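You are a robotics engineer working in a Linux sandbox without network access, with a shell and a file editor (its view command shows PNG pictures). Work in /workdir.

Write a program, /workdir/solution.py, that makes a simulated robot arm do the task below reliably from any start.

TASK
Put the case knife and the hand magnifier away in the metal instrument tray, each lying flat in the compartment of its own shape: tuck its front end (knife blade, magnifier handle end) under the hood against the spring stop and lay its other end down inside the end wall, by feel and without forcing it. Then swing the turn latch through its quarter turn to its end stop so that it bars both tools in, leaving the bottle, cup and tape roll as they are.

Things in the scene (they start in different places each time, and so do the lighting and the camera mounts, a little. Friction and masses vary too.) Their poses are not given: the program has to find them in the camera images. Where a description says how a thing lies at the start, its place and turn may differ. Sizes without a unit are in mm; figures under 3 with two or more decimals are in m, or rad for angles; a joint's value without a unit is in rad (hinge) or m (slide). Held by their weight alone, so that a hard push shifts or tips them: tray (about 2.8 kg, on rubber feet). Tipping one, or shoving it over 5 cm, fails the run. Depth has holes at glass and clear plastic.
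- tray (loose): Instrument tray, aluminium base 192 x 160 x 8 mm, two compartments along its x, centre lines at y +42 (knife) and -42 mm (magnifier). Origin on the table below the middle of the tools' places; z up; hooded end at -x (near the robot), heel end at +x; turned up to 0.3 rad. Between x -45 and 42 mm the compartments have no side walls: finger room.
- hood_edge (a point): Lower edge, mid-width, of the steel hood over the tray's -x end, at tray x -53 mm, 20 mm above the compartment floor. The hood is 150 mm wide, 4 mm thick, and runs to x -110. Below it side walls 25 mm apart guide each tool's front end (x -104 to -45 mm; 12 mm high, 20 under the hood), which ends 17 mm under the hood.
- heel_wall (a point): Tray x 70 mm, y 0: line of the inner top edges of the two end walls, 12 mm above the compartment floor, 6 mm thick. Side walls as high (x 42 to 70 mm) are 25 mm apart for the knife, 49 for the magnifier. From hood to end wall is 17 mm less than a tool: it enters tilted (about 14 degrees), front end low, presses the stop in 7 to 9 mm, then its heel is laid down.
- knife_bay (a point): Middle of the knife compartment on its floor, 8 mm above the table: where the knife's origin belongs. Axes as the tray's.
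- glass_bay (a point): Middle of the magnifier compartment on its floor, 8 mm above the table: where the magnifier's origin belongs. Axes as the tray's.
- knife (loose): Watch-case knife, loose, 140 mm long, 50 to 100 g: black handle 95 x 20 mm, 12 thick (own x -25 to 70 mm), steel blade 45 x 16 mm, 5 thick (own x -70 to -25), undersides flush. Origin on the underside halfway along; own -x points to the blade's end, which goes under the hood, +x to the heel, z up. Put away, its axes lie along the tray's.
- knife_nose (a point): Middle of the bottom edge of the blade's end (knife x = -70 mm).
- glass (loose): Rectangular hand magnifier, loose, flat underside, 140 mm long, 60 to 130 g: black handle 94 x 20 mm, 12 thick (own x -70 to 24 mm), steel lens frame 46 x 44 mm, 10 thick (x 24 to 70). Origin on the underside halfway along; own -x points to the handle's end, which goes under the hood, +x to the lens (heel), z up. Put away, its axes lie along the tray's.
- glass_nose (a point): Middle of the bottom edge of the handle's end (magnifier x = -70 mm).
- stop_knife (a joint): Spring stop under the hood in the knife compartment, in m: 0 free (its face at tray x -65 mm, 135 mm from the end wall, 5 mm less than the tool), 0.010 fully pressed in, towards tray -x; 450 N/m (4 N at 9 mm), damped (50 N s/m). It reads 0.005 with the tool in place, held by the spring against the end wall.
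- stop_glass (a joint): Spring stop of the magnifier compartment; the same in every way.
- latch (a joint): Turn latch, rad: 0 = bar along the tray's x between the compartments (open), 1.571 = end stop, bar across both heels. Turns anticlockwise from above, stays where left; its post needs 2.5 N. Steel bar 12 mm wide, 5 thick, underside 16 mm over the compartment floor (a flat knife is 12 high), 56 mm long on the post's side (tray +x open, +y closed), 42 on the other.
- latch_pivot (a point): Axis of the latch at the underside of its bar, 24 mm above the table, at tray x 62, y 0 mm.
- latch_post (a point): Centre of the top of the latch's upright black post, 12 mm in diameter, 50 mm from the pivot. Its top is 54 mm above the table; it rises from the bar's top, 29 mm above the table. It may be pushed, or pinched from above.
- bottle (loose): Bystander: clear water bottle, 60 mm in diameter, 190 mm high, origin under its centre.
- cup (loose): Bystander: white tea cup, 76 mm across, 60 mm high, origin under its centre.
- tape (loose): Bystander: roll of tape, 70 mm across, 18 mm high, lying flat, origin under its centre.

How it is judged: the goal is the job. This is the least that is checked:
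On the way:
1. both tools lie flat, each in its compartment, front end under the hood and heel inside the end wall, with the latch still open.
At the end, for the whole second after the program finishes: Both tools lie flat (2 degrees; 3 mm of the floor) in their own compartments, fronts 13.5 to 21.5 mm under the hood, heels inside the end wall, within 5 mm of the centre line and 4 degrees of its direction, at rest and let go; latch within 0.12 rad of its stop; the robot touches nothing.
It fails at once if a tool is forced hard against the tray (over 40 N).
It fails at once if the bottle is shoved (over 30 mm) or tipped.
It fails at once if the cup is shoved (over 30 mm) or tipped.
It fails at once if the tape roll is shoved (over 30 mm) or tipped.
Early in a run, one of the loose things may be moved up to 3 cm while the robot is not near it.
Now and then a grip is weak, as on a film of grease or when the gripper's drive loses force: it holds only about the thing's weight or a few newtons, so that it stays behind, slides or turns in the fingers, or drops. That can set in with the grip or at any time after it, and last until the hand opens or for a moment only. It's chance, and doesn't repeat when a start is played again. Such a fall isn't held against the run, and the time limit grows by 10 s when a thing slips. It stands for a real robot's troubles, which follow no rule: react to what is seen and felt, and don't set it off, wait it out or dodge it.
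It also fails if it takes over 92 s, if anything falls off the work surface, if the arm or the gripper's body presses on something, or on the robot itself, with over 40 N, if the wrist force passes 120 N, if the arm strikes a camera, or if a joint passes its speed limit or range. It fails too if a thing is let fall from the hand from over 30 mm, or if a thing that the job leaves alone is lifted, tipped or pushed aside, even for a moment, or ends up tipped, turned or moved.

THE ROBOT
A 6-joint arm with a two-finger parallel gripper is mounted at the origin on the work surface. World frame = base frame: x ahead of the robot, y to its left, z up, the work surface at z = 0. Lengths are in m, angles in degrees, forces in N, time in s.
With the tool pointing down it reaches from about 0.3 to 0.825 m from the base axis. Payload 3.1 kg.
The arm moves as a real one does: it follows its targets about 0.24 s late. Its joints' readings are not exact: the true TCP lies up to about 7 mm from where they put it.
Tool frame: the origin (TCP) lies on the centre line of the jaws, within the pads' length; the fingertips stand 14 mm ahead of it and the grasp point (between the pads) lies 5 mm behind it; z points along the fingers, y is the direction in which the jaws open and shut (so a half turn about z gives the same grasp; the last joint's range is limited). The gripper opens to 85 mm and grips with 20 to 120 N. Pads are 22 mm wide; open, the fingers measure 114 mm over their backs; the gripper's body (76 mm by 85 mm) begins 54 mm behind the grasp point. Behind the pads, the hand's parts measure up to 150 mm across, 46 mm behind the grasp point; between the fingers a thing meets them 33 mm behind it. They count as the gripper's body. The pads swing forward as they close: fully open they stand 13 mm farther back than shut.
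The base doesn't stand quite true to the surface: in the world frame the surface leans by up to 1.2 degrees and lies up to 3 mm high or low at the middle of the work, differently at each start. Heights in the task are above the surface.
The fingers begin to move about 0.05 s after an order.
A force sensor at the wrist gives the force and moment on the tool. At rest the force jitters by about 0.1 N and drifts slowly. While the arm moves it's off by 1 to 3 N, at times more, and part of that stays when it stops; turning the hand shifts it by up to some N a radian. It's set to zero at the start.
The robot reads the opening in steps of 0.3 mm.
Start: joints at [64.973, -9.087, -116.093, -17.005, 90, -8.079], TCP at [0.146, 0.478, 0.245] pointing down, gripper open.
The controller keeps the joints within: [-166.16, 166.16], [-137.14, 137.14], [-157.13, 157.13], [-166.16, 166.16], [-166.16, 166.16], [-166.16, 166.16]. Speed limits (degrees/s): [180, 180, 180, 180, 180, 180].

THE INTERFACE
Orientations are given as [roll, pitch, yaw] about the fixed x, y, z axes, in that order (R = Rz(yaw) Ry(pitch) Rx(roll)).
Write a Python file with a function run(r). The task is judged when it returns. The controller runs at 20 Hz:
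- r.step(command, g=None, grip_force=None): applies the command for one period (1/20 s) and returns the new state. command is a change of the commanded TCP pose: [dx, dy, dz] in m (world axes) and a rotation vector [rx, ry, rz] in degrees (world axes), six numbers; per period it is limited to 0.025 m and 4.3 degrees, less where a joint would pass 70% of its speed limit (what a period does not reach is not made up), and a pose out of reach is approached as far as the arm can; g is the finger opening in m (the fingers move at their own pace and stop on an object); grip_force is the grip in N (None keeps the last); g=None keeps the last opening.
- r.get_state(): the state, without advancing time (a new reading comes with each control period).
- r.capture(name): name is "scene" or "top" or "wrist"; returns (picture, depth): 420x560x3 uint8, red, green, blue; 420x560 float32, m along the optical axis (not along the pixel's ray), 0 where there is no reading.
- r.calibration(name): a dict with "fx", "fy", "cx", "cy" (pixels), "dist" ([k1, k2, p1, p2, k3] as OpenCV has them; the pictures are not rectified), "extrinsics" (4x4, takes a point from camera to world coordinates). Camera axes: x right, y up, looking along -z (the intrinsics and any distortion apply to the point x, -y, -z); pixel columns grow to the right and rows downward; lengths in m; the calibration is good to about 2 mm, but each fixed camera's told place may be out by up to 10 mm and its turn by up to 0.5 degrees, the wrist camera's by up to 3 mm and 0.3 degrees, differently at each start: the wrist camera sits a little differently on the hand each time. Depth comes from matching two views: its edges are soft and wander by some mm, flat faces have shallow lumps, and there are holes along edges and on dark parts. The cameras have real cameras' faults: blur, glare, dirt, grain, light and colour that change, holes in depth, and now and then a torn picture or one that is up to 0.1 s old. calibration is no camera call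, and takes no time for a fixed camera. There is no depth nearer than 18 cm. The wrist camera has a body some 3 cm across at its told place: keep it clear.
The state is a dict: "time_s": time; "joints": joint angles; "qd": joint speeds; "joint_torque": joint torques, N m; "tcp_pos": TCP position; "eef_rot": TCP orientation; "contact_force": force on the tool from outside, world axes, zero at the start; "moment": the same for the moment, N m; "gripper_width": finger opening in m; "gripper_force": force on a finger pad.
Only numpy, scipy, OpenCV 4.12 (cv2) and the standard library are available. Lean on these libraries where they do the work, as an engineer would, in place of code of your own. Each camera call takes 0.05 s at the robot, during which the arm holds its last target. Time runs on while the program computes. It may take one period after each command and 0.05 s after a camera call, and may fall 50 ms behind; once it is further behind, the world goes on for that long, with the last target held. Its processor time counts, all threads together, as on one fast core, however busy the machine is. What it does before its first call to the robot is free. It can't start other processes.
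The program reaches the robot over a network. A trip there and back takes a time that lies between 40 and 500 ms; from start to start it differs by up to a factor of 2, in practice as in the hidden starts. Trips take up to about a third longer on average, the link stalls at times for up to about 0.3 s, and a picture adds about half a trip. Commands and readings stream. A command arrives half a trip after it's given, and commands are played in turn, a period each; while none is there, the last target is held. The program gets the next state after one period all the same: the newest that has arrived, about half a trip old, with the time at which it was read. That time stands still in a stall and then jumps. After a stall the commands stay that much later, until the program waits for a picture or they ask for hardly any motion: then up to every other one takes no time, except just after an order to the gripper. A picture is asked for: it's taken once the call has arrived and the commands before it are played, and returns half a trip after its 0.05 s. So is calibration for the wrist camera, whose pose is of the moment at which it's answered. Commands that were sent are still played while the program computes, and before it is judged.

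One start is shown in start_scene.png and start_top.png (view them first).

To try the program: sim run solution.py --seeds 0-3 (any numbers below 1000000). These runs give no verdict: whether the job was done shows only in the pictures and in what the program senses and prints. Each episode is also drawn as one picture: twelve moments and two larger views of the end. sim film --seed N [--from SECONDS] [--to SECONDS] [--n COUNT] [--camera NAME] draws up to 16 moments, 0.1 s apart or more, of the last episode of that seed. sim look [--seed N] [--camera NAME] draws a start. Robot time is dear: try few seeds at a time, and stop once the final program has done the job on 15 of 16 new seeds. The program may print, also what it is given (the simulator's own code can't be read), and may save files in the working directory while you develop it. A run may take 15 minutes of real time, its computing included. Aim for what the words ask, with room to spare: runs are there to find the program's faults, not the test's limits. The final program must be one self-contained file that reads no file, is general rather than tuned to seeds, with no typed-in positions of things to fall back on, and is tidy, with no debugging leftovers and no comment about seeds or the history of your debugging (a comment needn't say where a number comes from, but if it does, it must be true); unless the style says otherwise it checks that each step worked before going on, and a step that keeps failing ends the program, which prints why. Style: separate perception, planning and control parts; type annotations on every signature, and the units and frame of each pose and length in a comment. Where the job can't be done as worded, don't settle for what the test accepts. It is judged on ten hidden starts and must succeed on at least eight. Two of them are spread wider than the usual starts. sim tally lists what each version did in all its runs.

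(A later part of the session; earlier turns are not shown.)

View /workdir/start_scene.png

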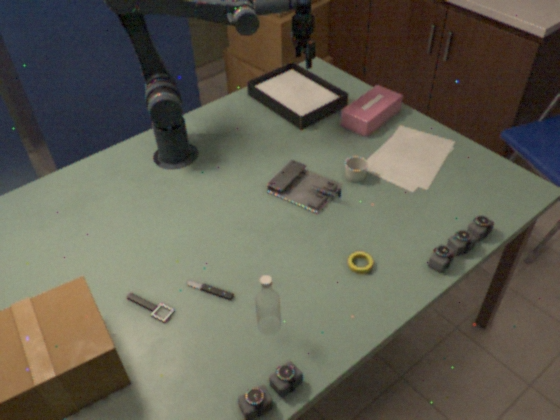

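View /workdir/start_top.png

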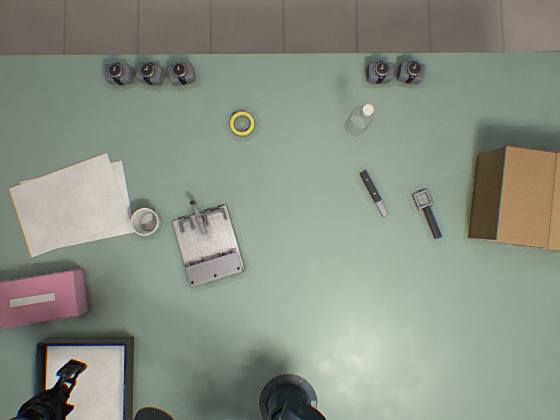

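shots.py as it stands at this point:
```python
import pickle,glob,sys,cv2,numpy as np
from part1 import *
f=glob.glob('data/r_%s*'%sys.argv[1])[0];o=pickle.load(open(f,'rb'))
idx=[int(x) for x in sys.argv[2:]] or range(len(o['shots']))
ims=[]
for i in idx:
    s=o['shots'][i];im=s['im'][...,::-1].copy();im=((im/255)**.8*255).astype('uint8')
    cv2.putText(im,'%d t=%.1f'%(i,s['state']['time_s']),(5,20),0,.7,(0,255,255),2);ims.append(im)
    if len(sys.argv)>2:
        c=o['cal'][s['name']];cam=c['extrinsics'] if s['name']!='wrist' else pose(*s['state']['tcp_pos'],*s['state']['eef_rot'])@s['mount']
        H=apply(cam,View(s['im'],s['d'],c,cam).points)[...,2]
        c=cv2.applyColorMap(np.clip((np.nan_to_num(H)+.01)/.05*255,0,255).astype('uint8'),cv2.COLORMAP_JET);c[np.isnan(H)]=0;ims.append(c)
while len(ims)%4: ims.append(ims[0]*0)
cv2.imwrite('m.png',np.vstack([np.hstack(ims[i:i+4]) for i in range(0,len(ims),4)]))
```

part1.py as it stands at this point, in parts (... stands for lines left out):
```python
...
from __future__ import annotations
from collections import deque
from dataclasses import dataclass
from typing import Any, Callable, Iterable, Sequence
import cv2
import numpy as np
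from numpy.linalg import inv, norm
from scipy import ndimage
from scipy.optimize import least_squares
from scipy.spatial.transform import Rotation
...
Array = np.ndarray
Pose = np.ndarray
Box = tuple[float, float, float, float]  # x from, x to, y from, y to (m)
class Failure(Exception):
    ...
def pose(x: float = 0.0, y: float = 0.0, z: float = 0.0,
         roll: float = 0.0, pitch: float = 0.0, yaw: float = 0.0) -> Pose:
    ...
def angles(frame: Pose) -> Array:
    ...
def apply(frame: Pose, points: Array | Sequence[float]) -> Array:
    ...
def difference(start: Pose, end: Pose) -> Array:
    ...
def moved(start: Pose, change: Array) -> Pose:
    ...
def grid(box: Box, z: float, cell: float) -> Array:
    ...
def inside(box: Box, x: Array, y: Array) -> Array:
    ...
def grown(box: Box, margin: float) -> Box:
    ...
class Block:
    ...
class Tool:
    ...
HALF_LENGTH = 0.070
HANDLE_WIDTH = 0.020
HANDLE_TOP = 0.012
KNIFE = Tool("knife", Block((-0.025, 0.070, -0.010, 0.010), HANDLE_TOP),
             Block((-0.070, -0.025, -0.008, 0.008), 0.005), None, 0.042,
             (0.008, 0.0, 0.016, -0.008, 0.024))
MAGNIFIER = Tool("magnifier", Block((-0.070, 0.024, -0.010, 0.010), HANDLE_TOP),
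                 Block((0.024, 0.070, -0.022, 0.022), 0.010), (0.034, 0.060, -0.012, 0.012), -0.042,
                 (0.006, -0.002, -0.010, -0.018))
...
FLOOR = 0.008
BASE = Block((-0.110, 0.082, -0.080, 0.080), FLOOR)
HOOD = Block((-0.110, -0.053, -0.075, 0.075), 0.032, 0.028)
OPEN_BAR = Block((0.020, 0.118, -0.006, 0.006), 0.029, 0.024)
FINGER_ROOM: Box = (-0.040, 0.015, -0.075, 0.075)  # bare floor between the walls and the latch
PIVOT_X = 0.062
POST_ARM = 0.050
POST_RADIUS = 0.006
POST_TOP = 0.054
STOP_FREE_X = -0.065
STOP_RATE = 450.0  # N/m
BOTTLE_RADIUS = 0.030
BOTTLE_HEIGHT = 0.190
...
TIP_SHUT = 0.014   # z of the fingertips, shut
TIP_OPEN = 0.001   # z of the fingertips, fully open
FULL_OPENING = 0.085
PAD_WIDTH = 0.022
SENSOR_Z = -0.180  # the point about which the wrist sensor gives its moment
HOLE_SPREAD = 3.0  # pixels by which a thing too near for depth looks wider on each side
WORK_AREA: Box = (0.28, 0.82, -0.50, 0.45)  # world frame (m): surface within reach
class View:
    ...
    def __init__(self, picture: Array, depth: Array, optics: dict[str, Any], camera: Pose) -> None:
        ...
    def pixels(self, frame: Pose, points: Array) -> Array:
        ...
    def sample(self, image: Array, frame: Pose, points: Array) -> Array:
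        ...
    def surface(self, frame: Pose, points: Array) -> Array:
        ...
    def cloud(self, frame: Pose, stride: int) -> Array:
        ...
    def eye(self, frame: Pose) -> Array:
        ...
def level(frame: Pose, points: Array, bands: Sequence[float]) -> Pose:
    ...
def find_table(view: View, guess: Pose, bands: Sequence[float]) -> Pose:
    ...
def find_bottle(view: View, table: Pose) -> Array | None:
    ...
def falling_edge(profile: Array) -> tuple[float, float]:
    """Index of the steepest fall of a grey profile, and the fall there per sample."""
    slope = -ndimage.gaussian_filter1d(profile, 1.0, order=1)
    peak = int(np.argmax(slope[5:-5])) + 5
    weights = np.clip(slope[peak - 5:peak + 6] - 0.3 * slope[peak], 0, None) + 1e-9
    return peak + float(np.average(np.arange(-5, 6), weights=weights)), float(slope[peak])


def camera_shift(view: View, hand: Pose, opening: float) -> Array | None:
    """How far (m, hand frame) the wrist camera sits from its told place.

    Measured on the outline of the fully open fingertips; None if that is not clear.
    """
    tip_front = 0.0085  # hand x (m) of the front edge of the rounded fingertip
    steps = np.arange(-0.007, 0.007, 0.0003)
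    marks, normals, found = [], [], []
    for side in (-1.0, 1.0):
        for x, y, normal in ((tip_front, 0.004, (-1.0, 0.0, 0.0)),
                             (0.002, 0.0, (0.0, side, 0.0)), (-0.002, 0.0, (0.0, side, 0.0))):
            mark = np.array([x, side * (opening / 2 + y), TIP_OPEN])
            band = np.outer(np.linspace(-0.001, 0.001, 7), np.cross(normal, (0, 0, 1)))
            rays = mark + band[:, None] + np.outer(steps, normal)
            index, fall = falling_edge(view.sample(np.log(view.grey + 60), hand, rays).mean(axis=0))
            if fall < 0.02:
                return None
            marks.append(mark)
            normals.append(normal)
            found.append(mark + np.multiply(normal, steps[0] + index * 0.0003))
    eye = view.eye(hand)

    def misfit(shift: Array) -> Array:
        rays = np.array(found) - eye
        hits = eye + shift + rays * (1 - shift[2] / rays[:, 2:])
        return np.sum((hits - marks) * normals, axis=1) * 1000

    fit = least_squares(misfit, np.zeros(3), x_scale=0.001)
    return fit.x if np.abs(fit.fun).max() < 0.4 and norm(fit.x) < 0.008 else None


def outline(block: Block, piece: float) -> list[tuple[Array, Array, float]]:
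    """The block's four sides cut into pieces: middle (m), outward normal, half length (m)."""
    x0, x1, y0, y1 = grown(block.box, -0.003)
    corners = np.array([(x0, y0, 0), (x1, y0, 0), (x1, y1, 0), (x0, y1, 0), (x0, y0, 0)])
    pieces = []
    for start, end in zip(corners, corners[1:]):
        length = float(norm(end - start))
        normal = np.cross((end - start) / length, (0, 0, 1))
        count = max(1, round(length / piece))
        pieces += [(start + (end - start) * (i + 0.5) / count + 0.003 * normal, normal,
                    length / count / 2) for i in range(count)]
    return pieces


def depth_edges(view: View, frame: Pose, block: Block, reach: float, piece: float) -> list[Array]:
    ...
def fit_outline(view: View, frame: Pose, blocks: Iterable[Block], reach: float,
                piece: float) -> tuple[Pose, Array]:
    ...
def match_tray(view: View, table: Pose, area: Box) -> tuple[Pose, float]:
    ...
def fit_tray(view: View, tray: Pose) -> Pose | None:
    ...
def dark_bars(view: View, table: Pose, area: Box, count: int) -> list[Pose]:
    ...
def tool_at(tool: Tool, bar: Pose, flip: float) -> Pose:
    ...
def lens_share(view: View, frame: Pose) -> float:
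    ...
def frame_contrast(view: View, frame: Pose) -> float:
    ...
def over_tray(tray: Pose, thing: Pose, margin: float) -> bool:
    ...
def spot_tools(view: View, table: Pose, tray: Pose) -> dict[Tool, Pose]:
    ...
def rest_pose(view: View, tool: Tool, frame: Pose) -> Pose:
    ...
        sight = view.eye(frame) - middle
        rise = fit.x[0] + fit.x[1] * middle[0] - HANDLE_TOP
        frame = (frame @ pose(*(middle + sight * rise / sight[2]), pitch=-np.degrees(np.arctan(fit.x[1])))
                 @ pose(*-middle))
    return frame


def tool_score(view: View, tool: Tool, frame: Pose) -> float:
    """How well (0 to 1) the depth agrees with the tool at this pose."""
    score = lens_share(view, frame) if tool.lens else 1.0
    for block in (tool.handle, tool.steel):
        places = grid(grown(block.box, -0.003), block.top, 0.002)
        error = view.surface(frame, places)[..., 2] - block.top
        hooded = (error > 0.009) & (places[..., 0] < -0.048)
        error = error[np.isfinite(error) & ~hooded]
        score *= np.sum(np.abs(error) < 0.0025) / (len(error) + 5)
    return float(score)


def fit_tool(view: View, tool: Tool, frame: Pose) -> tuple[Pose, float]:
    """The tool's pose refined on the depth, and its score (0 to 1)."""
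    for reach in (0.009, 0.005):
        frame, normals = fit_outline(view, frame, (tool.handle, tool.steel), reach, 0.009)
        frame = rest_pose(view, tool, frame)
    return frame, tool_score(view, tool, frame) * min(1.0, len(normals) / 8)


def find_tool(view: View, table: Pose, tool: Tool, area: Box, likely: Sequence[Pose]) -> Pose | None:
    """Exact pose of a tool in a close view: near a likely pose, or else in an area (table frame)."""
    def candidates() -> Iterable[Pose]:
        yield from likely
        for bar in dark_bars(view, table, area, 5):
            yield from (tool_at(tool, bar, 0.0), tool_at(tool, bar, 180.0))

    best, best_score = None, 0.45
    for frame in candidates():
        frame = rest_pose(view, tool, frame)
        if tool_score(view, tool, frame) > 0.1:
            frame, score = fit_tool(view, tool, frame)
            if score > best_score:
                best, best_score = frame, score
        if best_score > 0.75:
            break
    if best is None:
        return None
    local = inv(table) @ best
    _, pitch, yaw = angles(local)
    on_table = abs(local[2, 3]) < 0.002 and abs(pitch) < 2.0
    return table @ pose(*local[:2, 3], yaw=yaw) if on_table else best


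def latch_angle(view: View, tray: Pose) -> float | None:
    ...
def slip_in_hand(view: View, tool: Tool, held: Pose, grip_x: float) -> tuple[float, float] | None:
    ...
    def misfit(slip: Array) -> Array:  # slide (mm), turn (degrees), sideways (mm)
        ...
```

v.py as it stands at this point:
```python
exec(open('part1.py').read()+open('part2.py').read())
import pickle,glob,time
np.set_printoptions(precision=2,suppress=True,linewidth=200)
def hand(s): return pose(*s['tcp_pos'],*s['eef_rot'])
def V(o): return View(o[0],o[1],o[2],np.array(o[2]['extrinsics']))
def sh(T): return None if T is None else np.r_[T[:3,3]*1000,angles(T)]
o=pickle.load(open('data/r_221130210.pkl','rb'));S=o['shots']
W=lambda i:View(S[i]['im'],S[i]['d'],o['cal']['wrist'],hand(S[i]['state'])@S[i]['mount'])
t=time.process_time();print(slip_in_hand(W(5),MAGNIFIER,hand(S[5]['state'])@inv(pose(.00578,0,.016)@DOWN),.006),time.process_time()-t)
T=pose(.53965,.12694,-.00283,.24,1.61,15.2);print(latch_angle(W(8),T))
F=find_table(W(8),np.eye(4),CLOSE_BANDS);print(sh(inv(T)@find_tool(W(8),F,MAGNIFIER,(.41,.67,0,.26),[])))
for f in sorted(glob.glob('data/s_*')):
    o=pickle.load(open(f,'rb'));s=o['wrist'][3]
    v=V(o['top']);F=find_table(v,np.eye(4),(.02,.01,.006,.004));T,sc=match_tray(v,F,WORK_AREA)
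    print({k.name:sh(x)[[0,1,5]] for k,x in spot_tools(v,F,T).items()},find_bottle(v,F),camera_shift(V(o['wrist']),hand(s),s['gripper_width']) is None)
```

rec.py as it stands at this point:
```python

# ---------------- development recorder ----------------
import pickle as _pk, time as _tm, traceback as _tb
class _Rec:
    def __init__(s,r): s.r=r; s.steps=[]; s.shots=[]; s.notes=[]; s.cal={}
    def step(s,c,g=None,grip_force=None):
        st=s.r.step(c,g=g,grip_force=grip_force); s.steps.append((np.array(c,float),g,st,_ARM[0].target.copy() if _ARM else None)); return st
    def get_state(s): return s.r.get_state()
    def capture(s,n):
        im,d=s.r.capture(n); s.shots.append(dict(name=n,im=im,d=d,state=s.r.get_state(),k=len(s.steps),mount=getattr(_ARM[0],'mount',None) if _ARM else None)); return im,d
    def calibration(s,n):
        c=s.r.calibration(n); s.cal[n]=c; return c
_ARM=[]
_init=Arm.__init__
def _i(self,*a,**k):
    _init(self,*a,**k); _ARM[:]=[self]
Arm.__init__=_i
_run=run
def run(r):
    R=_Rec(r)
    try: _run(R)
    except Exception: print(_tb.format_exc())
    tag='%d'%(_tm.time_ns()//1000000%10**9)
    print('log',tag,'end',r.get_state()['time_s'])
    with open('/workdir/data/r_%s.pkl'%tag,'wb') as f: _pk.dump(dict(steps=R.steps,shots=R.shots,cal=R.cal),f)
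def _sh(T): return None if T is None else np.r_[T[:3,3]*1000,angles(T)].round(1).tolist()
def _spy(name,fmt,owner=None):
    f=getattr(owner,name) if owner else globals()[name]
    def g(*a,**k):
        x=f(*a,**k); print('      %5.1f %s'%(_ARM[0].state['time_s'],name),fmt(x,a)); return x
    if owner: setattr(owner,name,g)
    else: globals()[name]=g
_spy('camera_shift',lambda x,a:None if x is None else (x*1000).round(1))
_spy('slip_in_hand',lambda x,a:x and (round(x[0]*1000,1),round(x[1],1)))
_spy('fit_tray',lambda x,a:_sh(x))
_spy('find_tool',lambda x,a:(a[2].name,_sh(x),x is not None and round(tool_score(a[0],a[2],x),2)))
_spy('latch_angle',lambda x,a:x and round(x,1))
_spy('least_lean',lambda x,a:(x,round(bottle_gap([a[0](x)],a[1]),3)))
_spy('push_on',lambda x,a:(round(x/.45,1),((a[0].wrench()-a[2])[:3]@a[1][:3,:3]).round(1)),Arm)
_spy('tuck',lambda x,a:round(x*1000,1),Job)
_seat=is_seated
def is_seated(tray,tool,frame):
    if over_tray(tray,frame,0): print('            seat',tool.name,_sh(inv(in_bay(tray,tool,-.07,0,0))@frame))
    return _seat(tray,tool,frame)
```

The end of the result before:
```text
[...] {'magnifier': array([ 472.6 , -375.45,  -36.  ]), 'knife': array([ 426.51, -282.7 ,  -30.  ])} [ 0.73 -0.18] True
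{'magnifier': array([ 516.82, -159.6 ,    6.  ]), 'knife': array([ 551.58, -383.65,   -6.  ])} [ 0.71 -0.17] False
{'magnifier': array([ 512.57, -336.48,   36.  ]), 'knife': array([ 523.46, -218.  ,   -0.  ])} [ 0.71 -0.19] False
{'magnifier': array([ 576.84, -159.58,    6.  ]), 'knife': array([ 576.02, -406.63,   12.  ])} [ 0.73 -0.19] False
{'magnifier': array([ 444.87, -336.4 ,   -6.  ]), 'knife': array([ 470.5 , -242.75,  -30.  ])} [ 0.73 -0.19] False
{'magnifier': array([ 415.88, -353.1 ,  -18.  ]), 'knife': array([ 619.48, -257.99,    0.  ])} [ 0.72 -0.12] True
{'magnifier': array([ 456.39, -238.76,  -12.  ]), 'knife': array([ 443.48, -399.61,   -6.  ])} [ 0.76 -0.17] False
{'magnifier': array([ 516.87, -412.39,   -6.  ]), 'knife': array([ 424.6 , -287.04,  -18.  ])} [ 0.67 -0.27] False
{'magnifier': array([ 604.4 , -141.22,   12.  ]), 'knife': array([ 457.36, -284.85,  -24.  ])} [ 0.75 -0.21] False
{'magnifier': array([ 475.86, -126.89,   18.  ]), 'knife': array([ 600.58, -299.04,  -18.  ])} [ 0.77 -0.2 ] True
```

```bash
cd /workdir; python3 - <<'E'
s=open('part1.py').read()
s=s.replace('''def tool_score(''','''def slide_to_match(view: View, tool: Tool, frame: Pose) -> Pose:
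    """The tool's pose slid along its x to where most of its top faces and its lens are seen."""
    cell, reach = 0.002, 0.030
    places = grid((-HALF_LENGTH - reach, HALF_LENGTH + reach, -0.021, 0.022), 0.010, cell)
    heights = view.surface(frame, places)[..., 2]
    skip = round(reach / cell)
    x, y, _ = np.moveaxis(places[:, skip:-skip], -1, 0)
    parts = [(np.abs(heights - block.top) < 0.0025, block.box) for block in (tool.handle, tool.steel)]
    if tool.lens:
        parts.append((2.0 * np.isnan(heights), grown(tool.lens, 0.003)))
    votes = sum(cv2.matchTemplate(seen.astype(np.float32), inside(box, x, y).astype(np.float32), cv2.TM_CCORR)
                for seen, box in parts)
    return frame @ pose(x=np.argmax(votes) * cell - reach)


def tool_score(''')
s=s.replace("frame = rest_pose(view, tool, frame)\n        if tool_score(view, tool, frame) > 0.1","frame = slide_to_match(view, tool, rest_pose(view, tool, frame))\n        if tool_score(view, tool, frame) > 0.1")
open('part1.py','w').write(s)
E
cat > v.py <<'E'
src=open('part1.py').read()+open('part2.py').read()
exec(src.replace("    return fit.x if np.abs(fit.fun)","    print(fit.x*1000,fit.fun)\n    return fit.x if np.abs(fit.fun)").replace("            if fall < 0.02:","            print(round(fall,2),end=' ')\n            if fall < 0.02:"))
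import pickle,glob,time
np.set_printoptions(precision=2,suppress=True,linewidth=200)
def hand(s): return pose(*s['tcp_pos'],*s['eef_rot'])
def V(o): return View(o[0],o[1],o[2],np.array(o[2]['extrinsics']))
def sh(T): return None if T is None else np.r_[T[:3,3]*1000,angles(T)]
o=pickle.load(open('data/r_221130210.pkl','rb'));S=o['shots']
W=lambda i:View(S[i]['im'],S[i]['d'],o['cal']['wrist'],hand(S[i]['state'])@S[i]['mount'])
for i in range(2):t=time.process_time();print(slip_in_hand(W(5),MAGNIFIER,hand(S[5]['state'])@inv(pose(.00578,0,.016)@DOWN),.006),time.process_time()-t)
T=pose(.53965,.12694,-.00283,.24,1.61,15.2);print(latch_angle(W(8),T))
F=find_table(W(8),np.eye(4),CLOSE_BANDS);print(sh(inv(T)@find_tool(W(8),F,MAGNIFIER,(.41,.67,0,.26),[])))
for f in sorted(glob.glob('data/s_*')):
    o=pickle.load(open(f,'rb'));s=o['wrist'][3]
    camera_shift(V(o['wrist']),hand(s),s['gripper_width'])
E
OMP_NUM_THREADS=1 python3 v.py
```

```text
(np.float64(-0.0005088975337176484), np.float64(3.484255612112863)) 0.08318081799999999
(np.float64(-0.0005088975337176484), np.float64(3.484255612112863)) 0.07429955700000002
6.724722075172049
[  5.76 -42.82  14.37   0.14  -5.12   0.92]
0.02 0.11 0.1 0.08 0.13 0.14 [ 3.28 -0.61 -0.44] [ 1.24 -0.01 -0.02 -1.24 -0.02 -0.01]
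0.08 0.11 0.11 0.09 0.19 0.19 [-0.72 -0.37  1.65] [ 0.06  0.01 -0.01 -0.06  0.01 -0.01]
0.12 0.16 0.17 0.07 0.13 0.14 [0.61 1.87 0.95] [ 0.18 -0.01  0.01 -0.18 -0.04  0.04]
0.06 0.2 0.19 0.08 0.07 0.07 [ 2.68 -0.92  1.37] [ 1.85 -0.02 -0.06 -1.85 -0.03 -0.05]
0.05 0.16 0.17 0.08 0.06 0.05 [-0.27 -0.72 -1.41] [ 2.17 -0.05 -0.06 -2.17 -0.03 -0.08]
0.1 0.2 0.2 0.1 0.12 0.12 [-0.84 -0.09 -1.9 ] [ 0.18  0.03 -0.03 -0.18  0.01 -0.01]
0.12 0.17 0.17 0.11 0.09 0.09 [-0.34 -0.98  2.38] [ 0.17  0.01 -0.01 -0.17  0.07 -0.07]
0.1 0.12 0.13 0.08 0.17 0.17 [-0.37  0.59  0.98] [ 0.06 -0.01  0.01 -0.06  0.02 -0.02]
0.11 0.16 0.14 0.08 0.17 0.17 [0.27 0.79 0.72] [-0.26  0.01 -0.01  0.26 -0.03  0.03]
0.04 0.16 0.16 0.07 0.06 0.05 [ 1.44 -1.22  0.75] [ 1.91 -0.04 -0.05 -1.91 -0.   -0.08]
0.13 0.19 0.2 0.08 0.16 0.17 [ 1.2   1.74 -0.7 ] [ 0.18 -0.01  0.01 -0.18  0.02 -0.02]
0.08 0.22 0.22 0.06 0.11 0.1 [ 1.87 -0.88 -0.31] [-0.03 -0.02  0.02  0.03  0.06 -0.06]
0.1 0.11 0.11 0.1 0.18 0.18 [-1.7  -0.01  2.1 ] [-0.01  0.   -0.    0.01 -0.03  0.03]
0.04 0.12 0.13 0.12 0.21 0.21 [ 1.17 -1.85  1.65] [ 1.61 -0.03 -0.03 -1.61 -0.05 -0.01]
```

```bash
cd /workdir; python3 - <<'E'
s=open('part1.py').read()
a=s.index('def camera_shift('); b=s.index('def outline(')
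s=s[:a]+'''def camera_shift(view: View, hand: Pose, opening: float) -> Array | None:
    """How far (m, hand frame) the wrist camera sits from its told place.

    Measured on the outline of the fully open fingertips; None if that is not clear.
    """
    tip_front = 0.0085  # hand x (m) of the front edge of the rounded fingertip
    light = np.log(view.grey + 60)
    steps = np.arange(-0.007, 0.007, 0.0003)
    eye = view.eye(hand)

    def edge_near(mark: Array, normal: Array) -> Array:
        band = np.outer(np.linspace(-0.0008, 0.0008, 7), np.cross(normal, (0, 0, 1)))
        rays = mark + band[:, None] + np.outer(steps, normal)
        index, fall = falling_edge(view.sample(light, hand, rays).mean(axis=0))
        return mark + normal * (steps[0] + index * 0.0003 if fall > 0.02 else np.nan)

    marks, normals, found = [], [], []
    for side in (-1.0, 1.0):
        inward, backward = np.array([0.0, side, 0.0]), np.array([-1.0, 0.0, 0.0])
        pad = [np.array([x, side * opening / 2, TIP_OPEN]) for x in (-0.002, 0.002)]
        seen = [edge_near(mark, inward) for mark in pad]
        front = np.array([tip_front, seen[1][1] + side * 0.002, TIP_OPEN])
        if np.isnan(seen).any():
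            return None
        marks += pad + [front]
        normals += [inward, inward, backward]
        found += seen + [edge_near(front, backward)]
    rays = np.array(found) - eye
    if np.isnan(rays).any():
        return None

    def misfit(shift: Array) -> Array:  # mm
        hits = eye + shift + rays * (1 - shift[2] / rays[:, 2:])
        return np.sum((hits - marks) * normals, axis=1) * 1000

    fit = least_squares(misfit, np.zeros(3), x_scale=0.001)
    return fit.x if np.abs(fit.fun).max() < 0.5 and norm(fit.x) < 0.008 else None


'''+s[b:]
open('part1.py','w').write(s)
E
OMP_NUM_THREADS=1 python3 v.py | tail -14
cat > b.sh <<'E'
cat part1.py part2.py > solution.py; cat solution.py rec.py > dev.py
E
sh b.sh; sim run dev.py --seeds 1-2
```

```text
[ 1.92 -0.6  -0.49] [-0.01  0.01 -0.19  0.   -0.01  0.19]
[-0.81 -0.37  1.65] [ 0.   -0.    0.04 -0.01  0.01 -0.04]
[0.67 1.87 0.95] [ 0.02 -0.02  0.09  0.04 -0.04 -0.09]
[ 1.12 -0.91  1.26] [-0.03  0.03  0.24 -0.01  0.01 -0.24]
[-2.31 -0.69 -1.58] [-0.02  0.02  0.03 -0.03  0.03 -0.03]
[-0.86 -0.09 -1.89] [-0.05  0.05  0.25 -0.01  0.01 -0.25]
[-0.42 -0.97  2.37] [-0.01  0.01  0.17 -0.06  0.06 -0.17]
[-0.4   0.59  0.97] [ 0.01 -0.01  0.06 -0.02  0.02 -0.06]
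[0.23 0.79 0.72] [-0.    0.   -0.26  0.03 -0.03  0.26]
[-0.35 -1.21  0.62] [ 0.   -0.    0.12 -0.04  0.03 -0.12]
[ 1.25  1.73 -0.7 ] [ 0.   -0.    0.1  -0.02  0.02 -0.1 ]
[ 1.93 -0.88 -0.29] [ 0.02 -0.02  0.15 -0.06  0.06 -0.15]
[-1.65 -0.02  2.1 ] [-0.01  0.01 -0.09  0.04 -0.04  0.09]
[-0.5  -1.83  1.55] [-0.01  0.01 -0.11  0.01 -0.01  0.11]
seed 1: ran (43.87 s, 0.93 s of it while the program computed)
  peaks (forces smoothed over 0.04 s; joint_speed as a share of its limit): {'wrist_N': 2.97, 'joint_speed': 0.45}
  printed:
            4.5 camera_shift [0.5 1.8 1. ]
            4.5 find_tool ('knife', [420.5, -310.5, -0.4, 0.3, 1.5, 2.6], 0.93)
      4.5 s  taking the knife
            4.5 least_lean (0.0, 0.191)
            8.4 slip_in_hand (np.float64(-0.5), np.float64(15.3))
     11.6 s  knife: the tool slipped in the fingers
           13.6 find_tool ('knife', [420.7, -310.0, -0.3, 0.3, 1.5, 2.5], 0.93)
     13.6 s  taking the knife
           13.6 least_lean (0.0, 0.191)
           17.6 slip_in_hand None
     18.0 s  knife: the tool left the fingers
           19.2 find_tool ('knife', [417.7, -314.2, -0.2, -0.1, 1.5, -10.5], 0.93)
     19.2 s  taking the knife
           19.2 least_lean (0.0, 0.213)
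     22.9 s  knife: the tool left the fingers
           24.3 find_tool ('knife', [417.5, -312.6, -0.2, -0.1, 1.5, -10.6], 0.94)
     24.3 s  taking the knife
           24.3 least_lean (0.0, 0.212)
           28.2 slip_in_hand (np.float64(-1.1), np.float64(13.7))
     31.4 s  knife: the tool slipped in the fingers
           33.3 find_tool ('knife', [417.6, -312.1, -0.2, -0.1, 1.5, -10.6], 0.93)
     33.3 s  taking the knife
           33.3 least_lean (0.0, 0.212)
           37.3 slip_in_hand (np.float64(-1.6), np.float64(13.4))
     40.5 s  knife: the tool slipped in the fingers
           42.4 find_tool ('knife', [416.7, -311.5, -0.2, -0.1, 1.5, -10.5], 0.93)
    stopped: the knife is not seated after 5 tries
    log 221644647 end 42.5417
seed 2: ran (52.74 s, 0.87 s of it while the program computed)
  peaks (forces smoothed over 0.04 s; joint_speed as a share of its limit): {'wrist_N': 2.79, 'joint_speed': 0.38}
  printed:
            4.8 camera_shift [ 1.7 -0.6 -0. ]
            4.8 find_tool ('knife', [533.3, -237.9, -8.5, 0.7, 0.4, -8.3], 0.92)
      4.8 s  taking the knife
            4.8 least_lean (0.0, 0.094)
            8.7 slip_in_hand (np.float64(-0.6), np.float64(13.6))
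     11.9 s  knife: the tool slipped in the fingers
           13.9 find_tool ('knife', [533.7, -238.4, -8.5, 0.7, 0.4, -8.7], 0.93)
     13.9 s  taking the knife
           13.9 least_lean (0.0, 0.094)
           18.0 slip_in_hand (np.float64(-1.0), np.float64(9.4))
     21.3 s  knife: the tool slipped in the fingers
           23.4 find_tool ('knife', [533.4, -239.0, -8.5, 0.7, 0.4, -8.9], 0.94)
     23.4 s  taking the knife
           23.4 least_lean (0.0, 0.095)
           27.3 slip_in_hand (np.float64(-0.3), np.float64(10.5))
     30.5 s  knife: the tool slipped in the fingers
           32.6 find_tool ('knife', [533.4, -239.4, -8.5, 0.7, 0.4, -9.3], 0.91)
     32.6 s  taking the knife
           32.6 least_lean (0.0, 0.095)
           36.6 slip_in_hand (np.float64(-0.8), np.float64(13.6))
     40.0 s  knife: the tool slipped in the fingers
           42.0 find_tool ('knife', [533.2, -240.0, -8.5, 0.7, 0.4, -9.5], 0.92)
     42.0 s  taking the knife
           42.0 least_lean (0.0, 0.096)
           46.1 slip_in_hand (np.float64(-0.4), np.float64(11.5))
     49.3 s  knife: the tool slipped in the fingers
           51.3 find_tool ('knife', [533.2, -240.6, -8.5, 0.7, 0.4, -9.8], 0.92)
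    stopped: the knife is not seated after 5 tries
    log 221617142 end 51.4167
seed 1 drawn, picture: /workdir/pics/film_18_1.png
seed 2 drawn, picture: /workdir/pics/film_18_2.png
2 run
```

```bash
cd /workdir; python3 shots.py 221644647 1 2 4 7; cat > lg.py <<'E'
import pickle,glob,sys,numpy as np
from part1 import *
np.set_printoptions(precision=2,suppress=True,linewidth=200)
o=pickle.load(open(glob.glob('data/r_%s*'%sys.argv[1])[0],'rb'))
n=int(sys.argv[4]) if len(sys.argv)>4 else 1
for c,g,s,T in o['steps'][::n]:
    if float(sys.argv[2])<=s['time_s']<=float(sys.argv[3]): print('%.2f'%s['time_s'],T[:3,3]*1000,s['tcp_pos']*1000,s['contact_force'].round(1),s['moment'],g,'%.1f %.0f'%(s['gripper_width']*1000,s['gripper_force']))
E
python3 lg.py 221644647 16 18.2
```

View /workdir/m.png

```text
16.04 [ 429.13 -309.66   16.52] [ 429.58 -309.08   17.02] [-3.  -0.1 -0.1] [-0.   -0.   -0.02] None 40.1 0
16.09 [ 429.13 -309.66   16.52] [ 429.58 -309.09   16.87] [-3.1 -0.2  0. ] [-0.    0.01 -0.01] None 40.1 0
16.14 [ 429.13 -309.66   16.52] [ 429.61 -309.09   16.79] [-3.1 -0.1  0.1] [-0.01 -0.   -0.02] None 40.1 0
16.19 [ 429.13 -309.66   16.52] [ 429.6  -309.09   16.72] [-2.9 -0.1  0.1] [-0.01 -0.01 -0.02] 0.0 40.1 0
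16.24 [ 429.13 -309.66   16.52] [ 429.61 -309.1    16.68] [-3.   0.   0.2] [-0.   -0.02 -0.01] None 40.1 0
16.29 [ 429.13 -309.66   16.52] [ 429.62 -309.1    16.65] [-2.9 -0.1  0.2] [ 0.   -0.01 -0.02] None 35.2 0
16.34 [ 429.13 -309.66   16.52] [ 429.6  -309.09   16.62] [-2.9 -0.1  0.1] [-0.   -0.01 -0.01] None 27.8 0
16.39 [ 429.13 -309.66   16.52] [ 429.59 -309.11   16.61] [-1.7  0.2  0.3] [-0.22 -0.13  0.  ] None 20.5 1
16.44 [ 429.13 -309.66   16.52] [ 429.83 -309.34   16.93] [-2.1 -0.3  0.1] [-0.02 -0.08 -0.01] None 18.6 43
16.49 [ 429.13 -309.66   16.52] [ 429.74 -309.27   16.81] [-2.9 -0.   1.5] [-0.04 -0.05 -0.02] None 18.6 43
16.54 [ 429.13 -309.66   16.52] [ 429.74 -309.28   16.82] [-3.1  0.   1.4] [ 0.03  0.06 -0.01] None 18.6 43
16.59 [ 429.13 -309.66   16.52] [ 429.74 -309.28   16.82] [-2.8 -0.   1.2] [-0.    0.   -0.02] None 18.6 43
16.64 [ 429.13 -309.66   18.1 ] [ 429.73 -309.28   16.82] [-2.7  0.   1. ] [ 0.01  0.01 -0.01] None 18.6 43
16.69 [ 429.13 -309.66   22.45] [ 429.74 -309.28   16.83] [-2.8 -0.   1.3] [ 0.01  0.02 -0.01] None 18.6 43
16.74 [ 429.13 -309.66   29.02] [ 429.74 -309.28   16.83] [-2.8  0.   1.2] [ 0.    0.02 -0.01] None 18.6 43
16.79 [ 429.13 -309.66   37.26] [ 429.65 -309.2    16.83] [-2.  -0.5  1. ] [-0.08 -0.11 -0.01] None 18.6 43
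16.84 [ 429.13 -309.66   46.62] [ 428.71 -308.36   17.31] [-2.7  0.3 -2.7] [ 0.02  0.02 -0.01] None 18.6 43
16.89 [ 429.13 -309.66   56.52] [ 428.34 -308.     20.43] [-2.3  0.  -1.6] [ 0.01  0.01 -0.01] None 18.6 43
16.94 [ 429.13 -309.66   66.43] [ 428.19 -307.87   25.67] [-2.2 -0.3  0.3] [-0.03 -0.01 -0.01] None 18.6 43
16.99 [ 429.13 -309.66   75.78] [ 427.71 -307.39   31.6 ] [-3.5  0.  -0. ] [-0.   -0.01 -0.01] None 18.6 43
17.04 [ 429.13 -309.66   84.02] [ 426.95 -306.7    38.15] [-2.9 -0.2 -1. ] [-0.01  0.    0.01] None 18.6 43
17.09 [ 429.13 -309.66   90.6 ] [ 426.51 -306.22   45.49] [-2.9  0.4 -1.6] [ 0.02  0.01 -0.02] None 18.6 43
17.14 [ 429.13 -309.66   94.95] [ 426.64 -306.41   53.86] [-3.2  0.4 -1.2] [-0.02 -0.   -0.01] None 18.6 43
17.19 [ 429.13 -309.66   96.52] [ 426.99 -306.65   62.26] [-2.7  1.1 -1.9] [-0.01 -0.01 -0.01] None 18.6 43
17.24 [ 429.13 -309.66   96.52] [ 427.17 -306.88   69.85] [-2.8 -0.9 -1.4] [-0.02  0.   -0.01] None 19.7 13
17.29 [ 429.13 -309.66   96.52] [ 427.3  -306.96   76.17] [-2.3 -0.5 -0.3] [-0.01 -0.01 -0.01] None 19.7 8
17.34 [ 429.13 -309.66   96.52] [ 427.29 -306.99   80.95] [-3.1 -0.9 -1.6] [-0.01  0.01 -0.  ] None 19.7 7
17.39 [ 429.13 -309.66   96.52] [ 427.35 -306.99   84.53] [-3.  -0.7 -1.3] [ 0.01 -0.   -0.01] None 19.7 3
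17.44 [ 429.13 -309.66   96.52] [ 427.7  -307.38   87.68] [-3.  -0.2  0.5] [-0.01  0.   -0.01] None 13.4 0
17.62 [ 429.13 -309.66   96.52] [ 428.69 -308.32   93.63] [-3.1  0.   0.1] [-0.    0.   -0.02] None 0.0 0
17.68 [ 429.3  -309.68   96.52] [ 428.87 -308.44   94.35] [-2.9 -0.  -0. ] [-0.01  0.   -0.01] 0.03 0.0 0
17.73 [ 429.3  -309.68   96.52] [ 429.  -308.6   94.9] [-2.7  0.6 -0.1] [-0.    0.01 -0.02] None 0.0 0
17.77 [ 429.3  -309.68   96.52] [ 429.14 -308.7    95.29] [-3.  0. -0.] [ 0.01  0.01 -0.  ] None 6.0 0
17.82 [ 429.3  -309.68   96.52] [ 429.24 -308.82   95.59] [-2.8  0.2 -0. ] [-0.01  0.01 -0.01] None 13.4 0
17.88 [ 429.3  -309.68   96.52] [ 429.35 -308.88   95.82] [-2.6  0.1  0.2] [-0.01  0.   -0.01] None 20.7 0
17.93 [ 429.3  -309.68   96.52] [ 429.42 -308.97   96.01] [-2.8  0.2  0. ] [-0.01  0.   -0.01] None 28.4 0
17.98 [ 429.3  -309.68   96.52] [ 429.49 -309.02   96.15] [-2.8  0.1  0.1] [-0.   -0.01 -0.02] None 30.0 0
18.02 [ 429.3  -309.68   96.52] [ 429.52 -309.07   96.24] [-2.8  0.1 -0.1] [-0.01  0.01 -0.01] 0.085 30.0 0
18.07 [ 429.3  -309.68   96.52] [ 429.57 -309.09   96.32] [-2.7  0.2  0.1] [ 0.01  0.01 -0.01] None 30.0 0
18.12 [ 429.65 -309.6    97.79] [ 429.57 -309.12   96.36] [-2.9  0.1  0.1] [ 0.    0.01 -0.02] None 34.7 0
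18.18 [ 430.57 -309.37  101.06] [ 429.58 -309.13   96.41] [-2.8  0.   0. ] [-0.   -0.   -0.02] None 42.0 0
```

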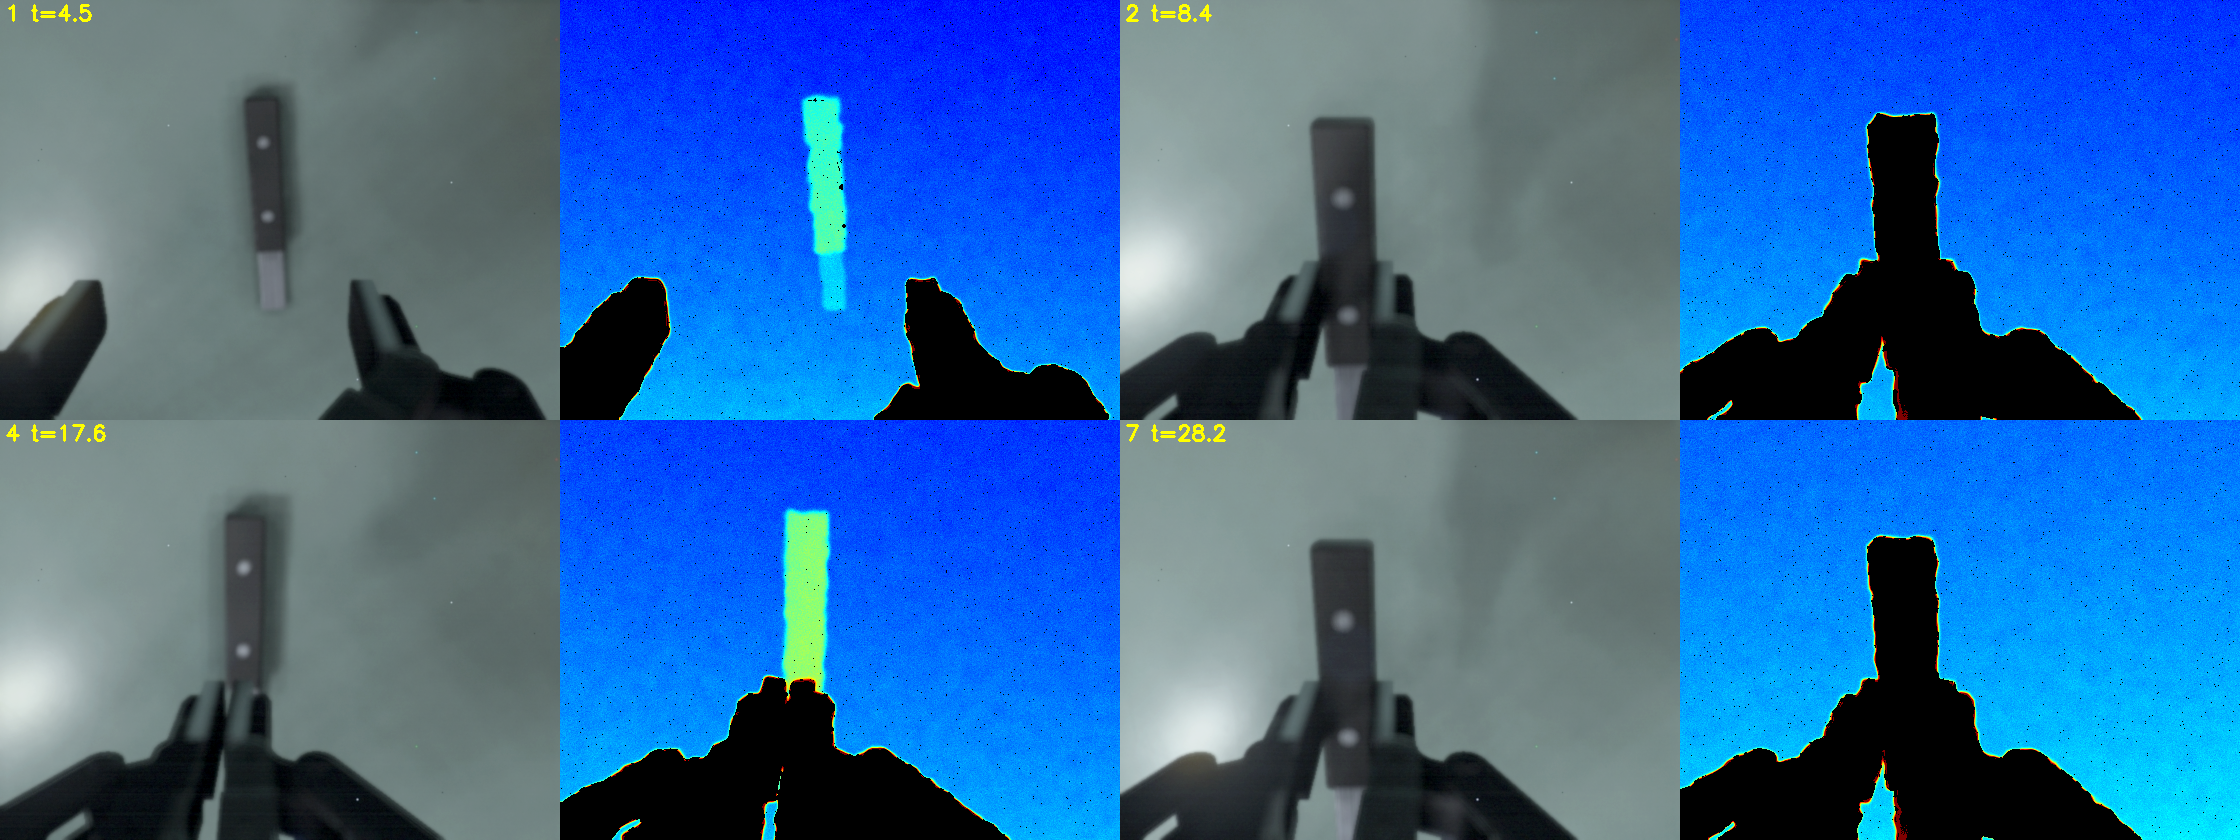

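```bash
cd /workdir; cat > v.py <<'E'
exec(open('part1.py').read()+open('part2.py').read())
import pickle,glob,time
np.set_printoptions(precision=2,suppress=True,linewidth=200)
def hand(s): return pose(*s['tcp_pos'],*s['eef_rot'])
for HOLE_SPREAD in (0,.5,1):
  print(HOLE_SPREAD)
  for tag,tool,x in (('221130210',MAGNIFIER,.006),('221644647',KNIFE,.008),('221617142',KNIFE,.008)):
    o=pickle.load(open('data/r_%s.pkl'%tag,'rb'));S=o['shots']
    W=lambda i:View(S[i]['im'],S[i]['d'],o['cal']['wrist'],hand(S[i]['state'])@S[i]['mount'])
    print(*[np.array(slip_in_hand(W(i),tool,hand(s['state'])@inv(pose(x,0,.0172)@DOWN),x))*[1000,1] for i,s in enumerate(S) if .016<s['state']['gripper_width']<.021 and s['state']['tcp_pos'][2]>.06])
E
OMP_NUM_THREADS=1 python3 v.py; python3 lg.py 221644647 21.8 23 | cut -c1-160
```

```text
0
[ 0.65 -5.05]
[-0.52  1.54] [-0.99 -2.3 ] [-0.65  1.62]
[ 0.07 -0.19] [-0.43 -0.67] [ 0.59 -1.54] [ 0.08 -1.22] [ 0.28 -1.61]
0.5
[ 0.38 -3.17]
[-0.63  2.08] [-1.44 -0.31] [-1.26  3.61]
[-0.29  1.49] [-0.59  0.5 ] [ 0.22 -0.4 ] [-0.64  1.14] [ 0.02 -0.12]
1
[ 0.18 -2.47]
[-0.81  2.88] [-1.64  0.67] [-1.55  4.91]
[-0.47  2.88] [-0.7   1.56] [0.  0.4] [-0.78  2.33] [-0.27  1.72]
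21.84 [ 426.03 -315.74   16.54] [ 426.52 -315.17   16.7 ] [-3.3  0.4  0.3] [-0.01  0.01 -0.02] None 40.1 0
21.89 [ 426.03 -315.74   16.54] [ 426.53 -315.16   16.68] [-3.3  0.3  0.1] [ 0.   -0.   -0.02] None 35.2 0
21.94 [ 426.03 -315.74   16.54] [ 426.52 -315.16   16.64] [-3.2  0.3  0.1] [-0.    0.   -0.01] None 27.8 0
21.99 [ 426.03 -315.74   16.54] [ 426.5  -315.19   16.64] [-2.3  0.5  0.5] [-0.2  -0.07 -0.02] None 20.5 1
22.04 [ 426.03 -315.74   16.54] [ 426.77 -315.38   16.96] [-2.2 -0.2 -0. ] [-0.03 -0.07 -0.02] None 18.6 43
22.09 [ 426.03 -315.74   16.54] [ 426.68 -315.31   16.83] [-2.8  0.4  1.3] [-0.03 -0.05 -0.02] None 18.6 43
22.14 [ 426.03 -315.74   16.54] [ 426.67 -315.33   16.85] [-3.3  0.5  1.3] [ 0.02  0.06 -0.02] None 18.6 43
22.19 [ 426.03 -315.74   16.54] [ 426.66 -315.3    16.83] [-3.2  0.4  1.2] [-0.02  0.   -0.03] None 18.6 43
22.24 [ 426.03 -315.74   18.12] [ 426.67 -315.32   16.84] [-2.9  0.2  0.4] [-0.03 -0.02 -0.01] None 18.6 42
22.29 [ 426.03 -315.74   22.47] [ 426.59 -315.22   16.7 ] [-3.2  0.5 -0.8] [ 0.02  0.01 -0.01] None 19.7 13
22.34 [ 426.03 -315.74   29.04] [ 426.58 -315.22   16.7 ] [-3.3  0.4 -0.4] [-0.    0.   -0.02] None 19.7 10
22.39 [ 426.03 -315.74   37.28] [ 426.48 -315.13   16.65] [-2.5  0.1  0. ] [-0.06 -0.07 -0.02] None 19.7 9
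22.44 [ 426.03 -315.74   46.64] [ 425.65 -314.39   17.29] [-2.9  0.4 -1.5] [ 0.01  0.03 -0.03] None 19.7 9
22.49 [ 426.03 -315.74   56.54] [ 425.37 -314.09   20.58] [-3.6 -0.5 -0.6] [-0.01 -0.   -0.02] None 19.7 7
22.54 [ 426.03 -315.74   66.45] [ 425.18 -313.96   25.78] [-3.   0.  -0.8] [-0.03  0.01 -0.02] None 19.7 3
22.59 [ 426.03 -315.74   75.8 ] [ 424.8  -313.53   31.86] [-1.9  1.1  0.6] [-0.01  0.   -0.02] None 12.6 0
22.64 [ 426.03 -315.74   84.04] [ 424.06 -312.83   38.43] [-4.1 -1.5  0.9] [ 0.01  0.02 -0.02] 0.03 4.6 0
22.69 [ 426.03 -315.74   84.04] [ 423.68 -312.4    45.83] [-2.7 -1.   0.8] [ 0.02 -0.   -0.02] None 0.3 0
22.74 [ 426.03 -315.74   84.04] [ 423.93 -312.7    54.24] [-3.3 -0.9  0.3] [ 0.    0.01 -0.02] None 4.9 0
22.79 [ 426.03 -315.74   84.04] [ 424.44 -313.11   61.93] [-3.5  0.4  0.9] [-0.01 -0.01 -0.02] None 12.3 0
22.84 [ 426.03 -315.74   84.04] [ 424.52 -313.24   67.51] [-3.2  0.8  1.1] [-0.01  0.01 -0.04] None 19.7 0
22.89 [ 426.03 -315.74   84.04] [ 424.43 -313.1    71.32] [-2.6  0.7  0.2] [ 0.01  0.   -0.01] None 27.0 0
22.94 [ 426.03 -315.74   84.04] [ 424.56 -313.29   74.42] [-3.2  0.7  1.1] [ 0.    0.01 -0.03] None 30.0 0
22.99 [ 426.03 -315.74   84.04] [ 424.9  -313.59   76.96] [-2.5  0.5  0.7] [-0.   -0.   -0.03] 0.085 30.0 0
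```

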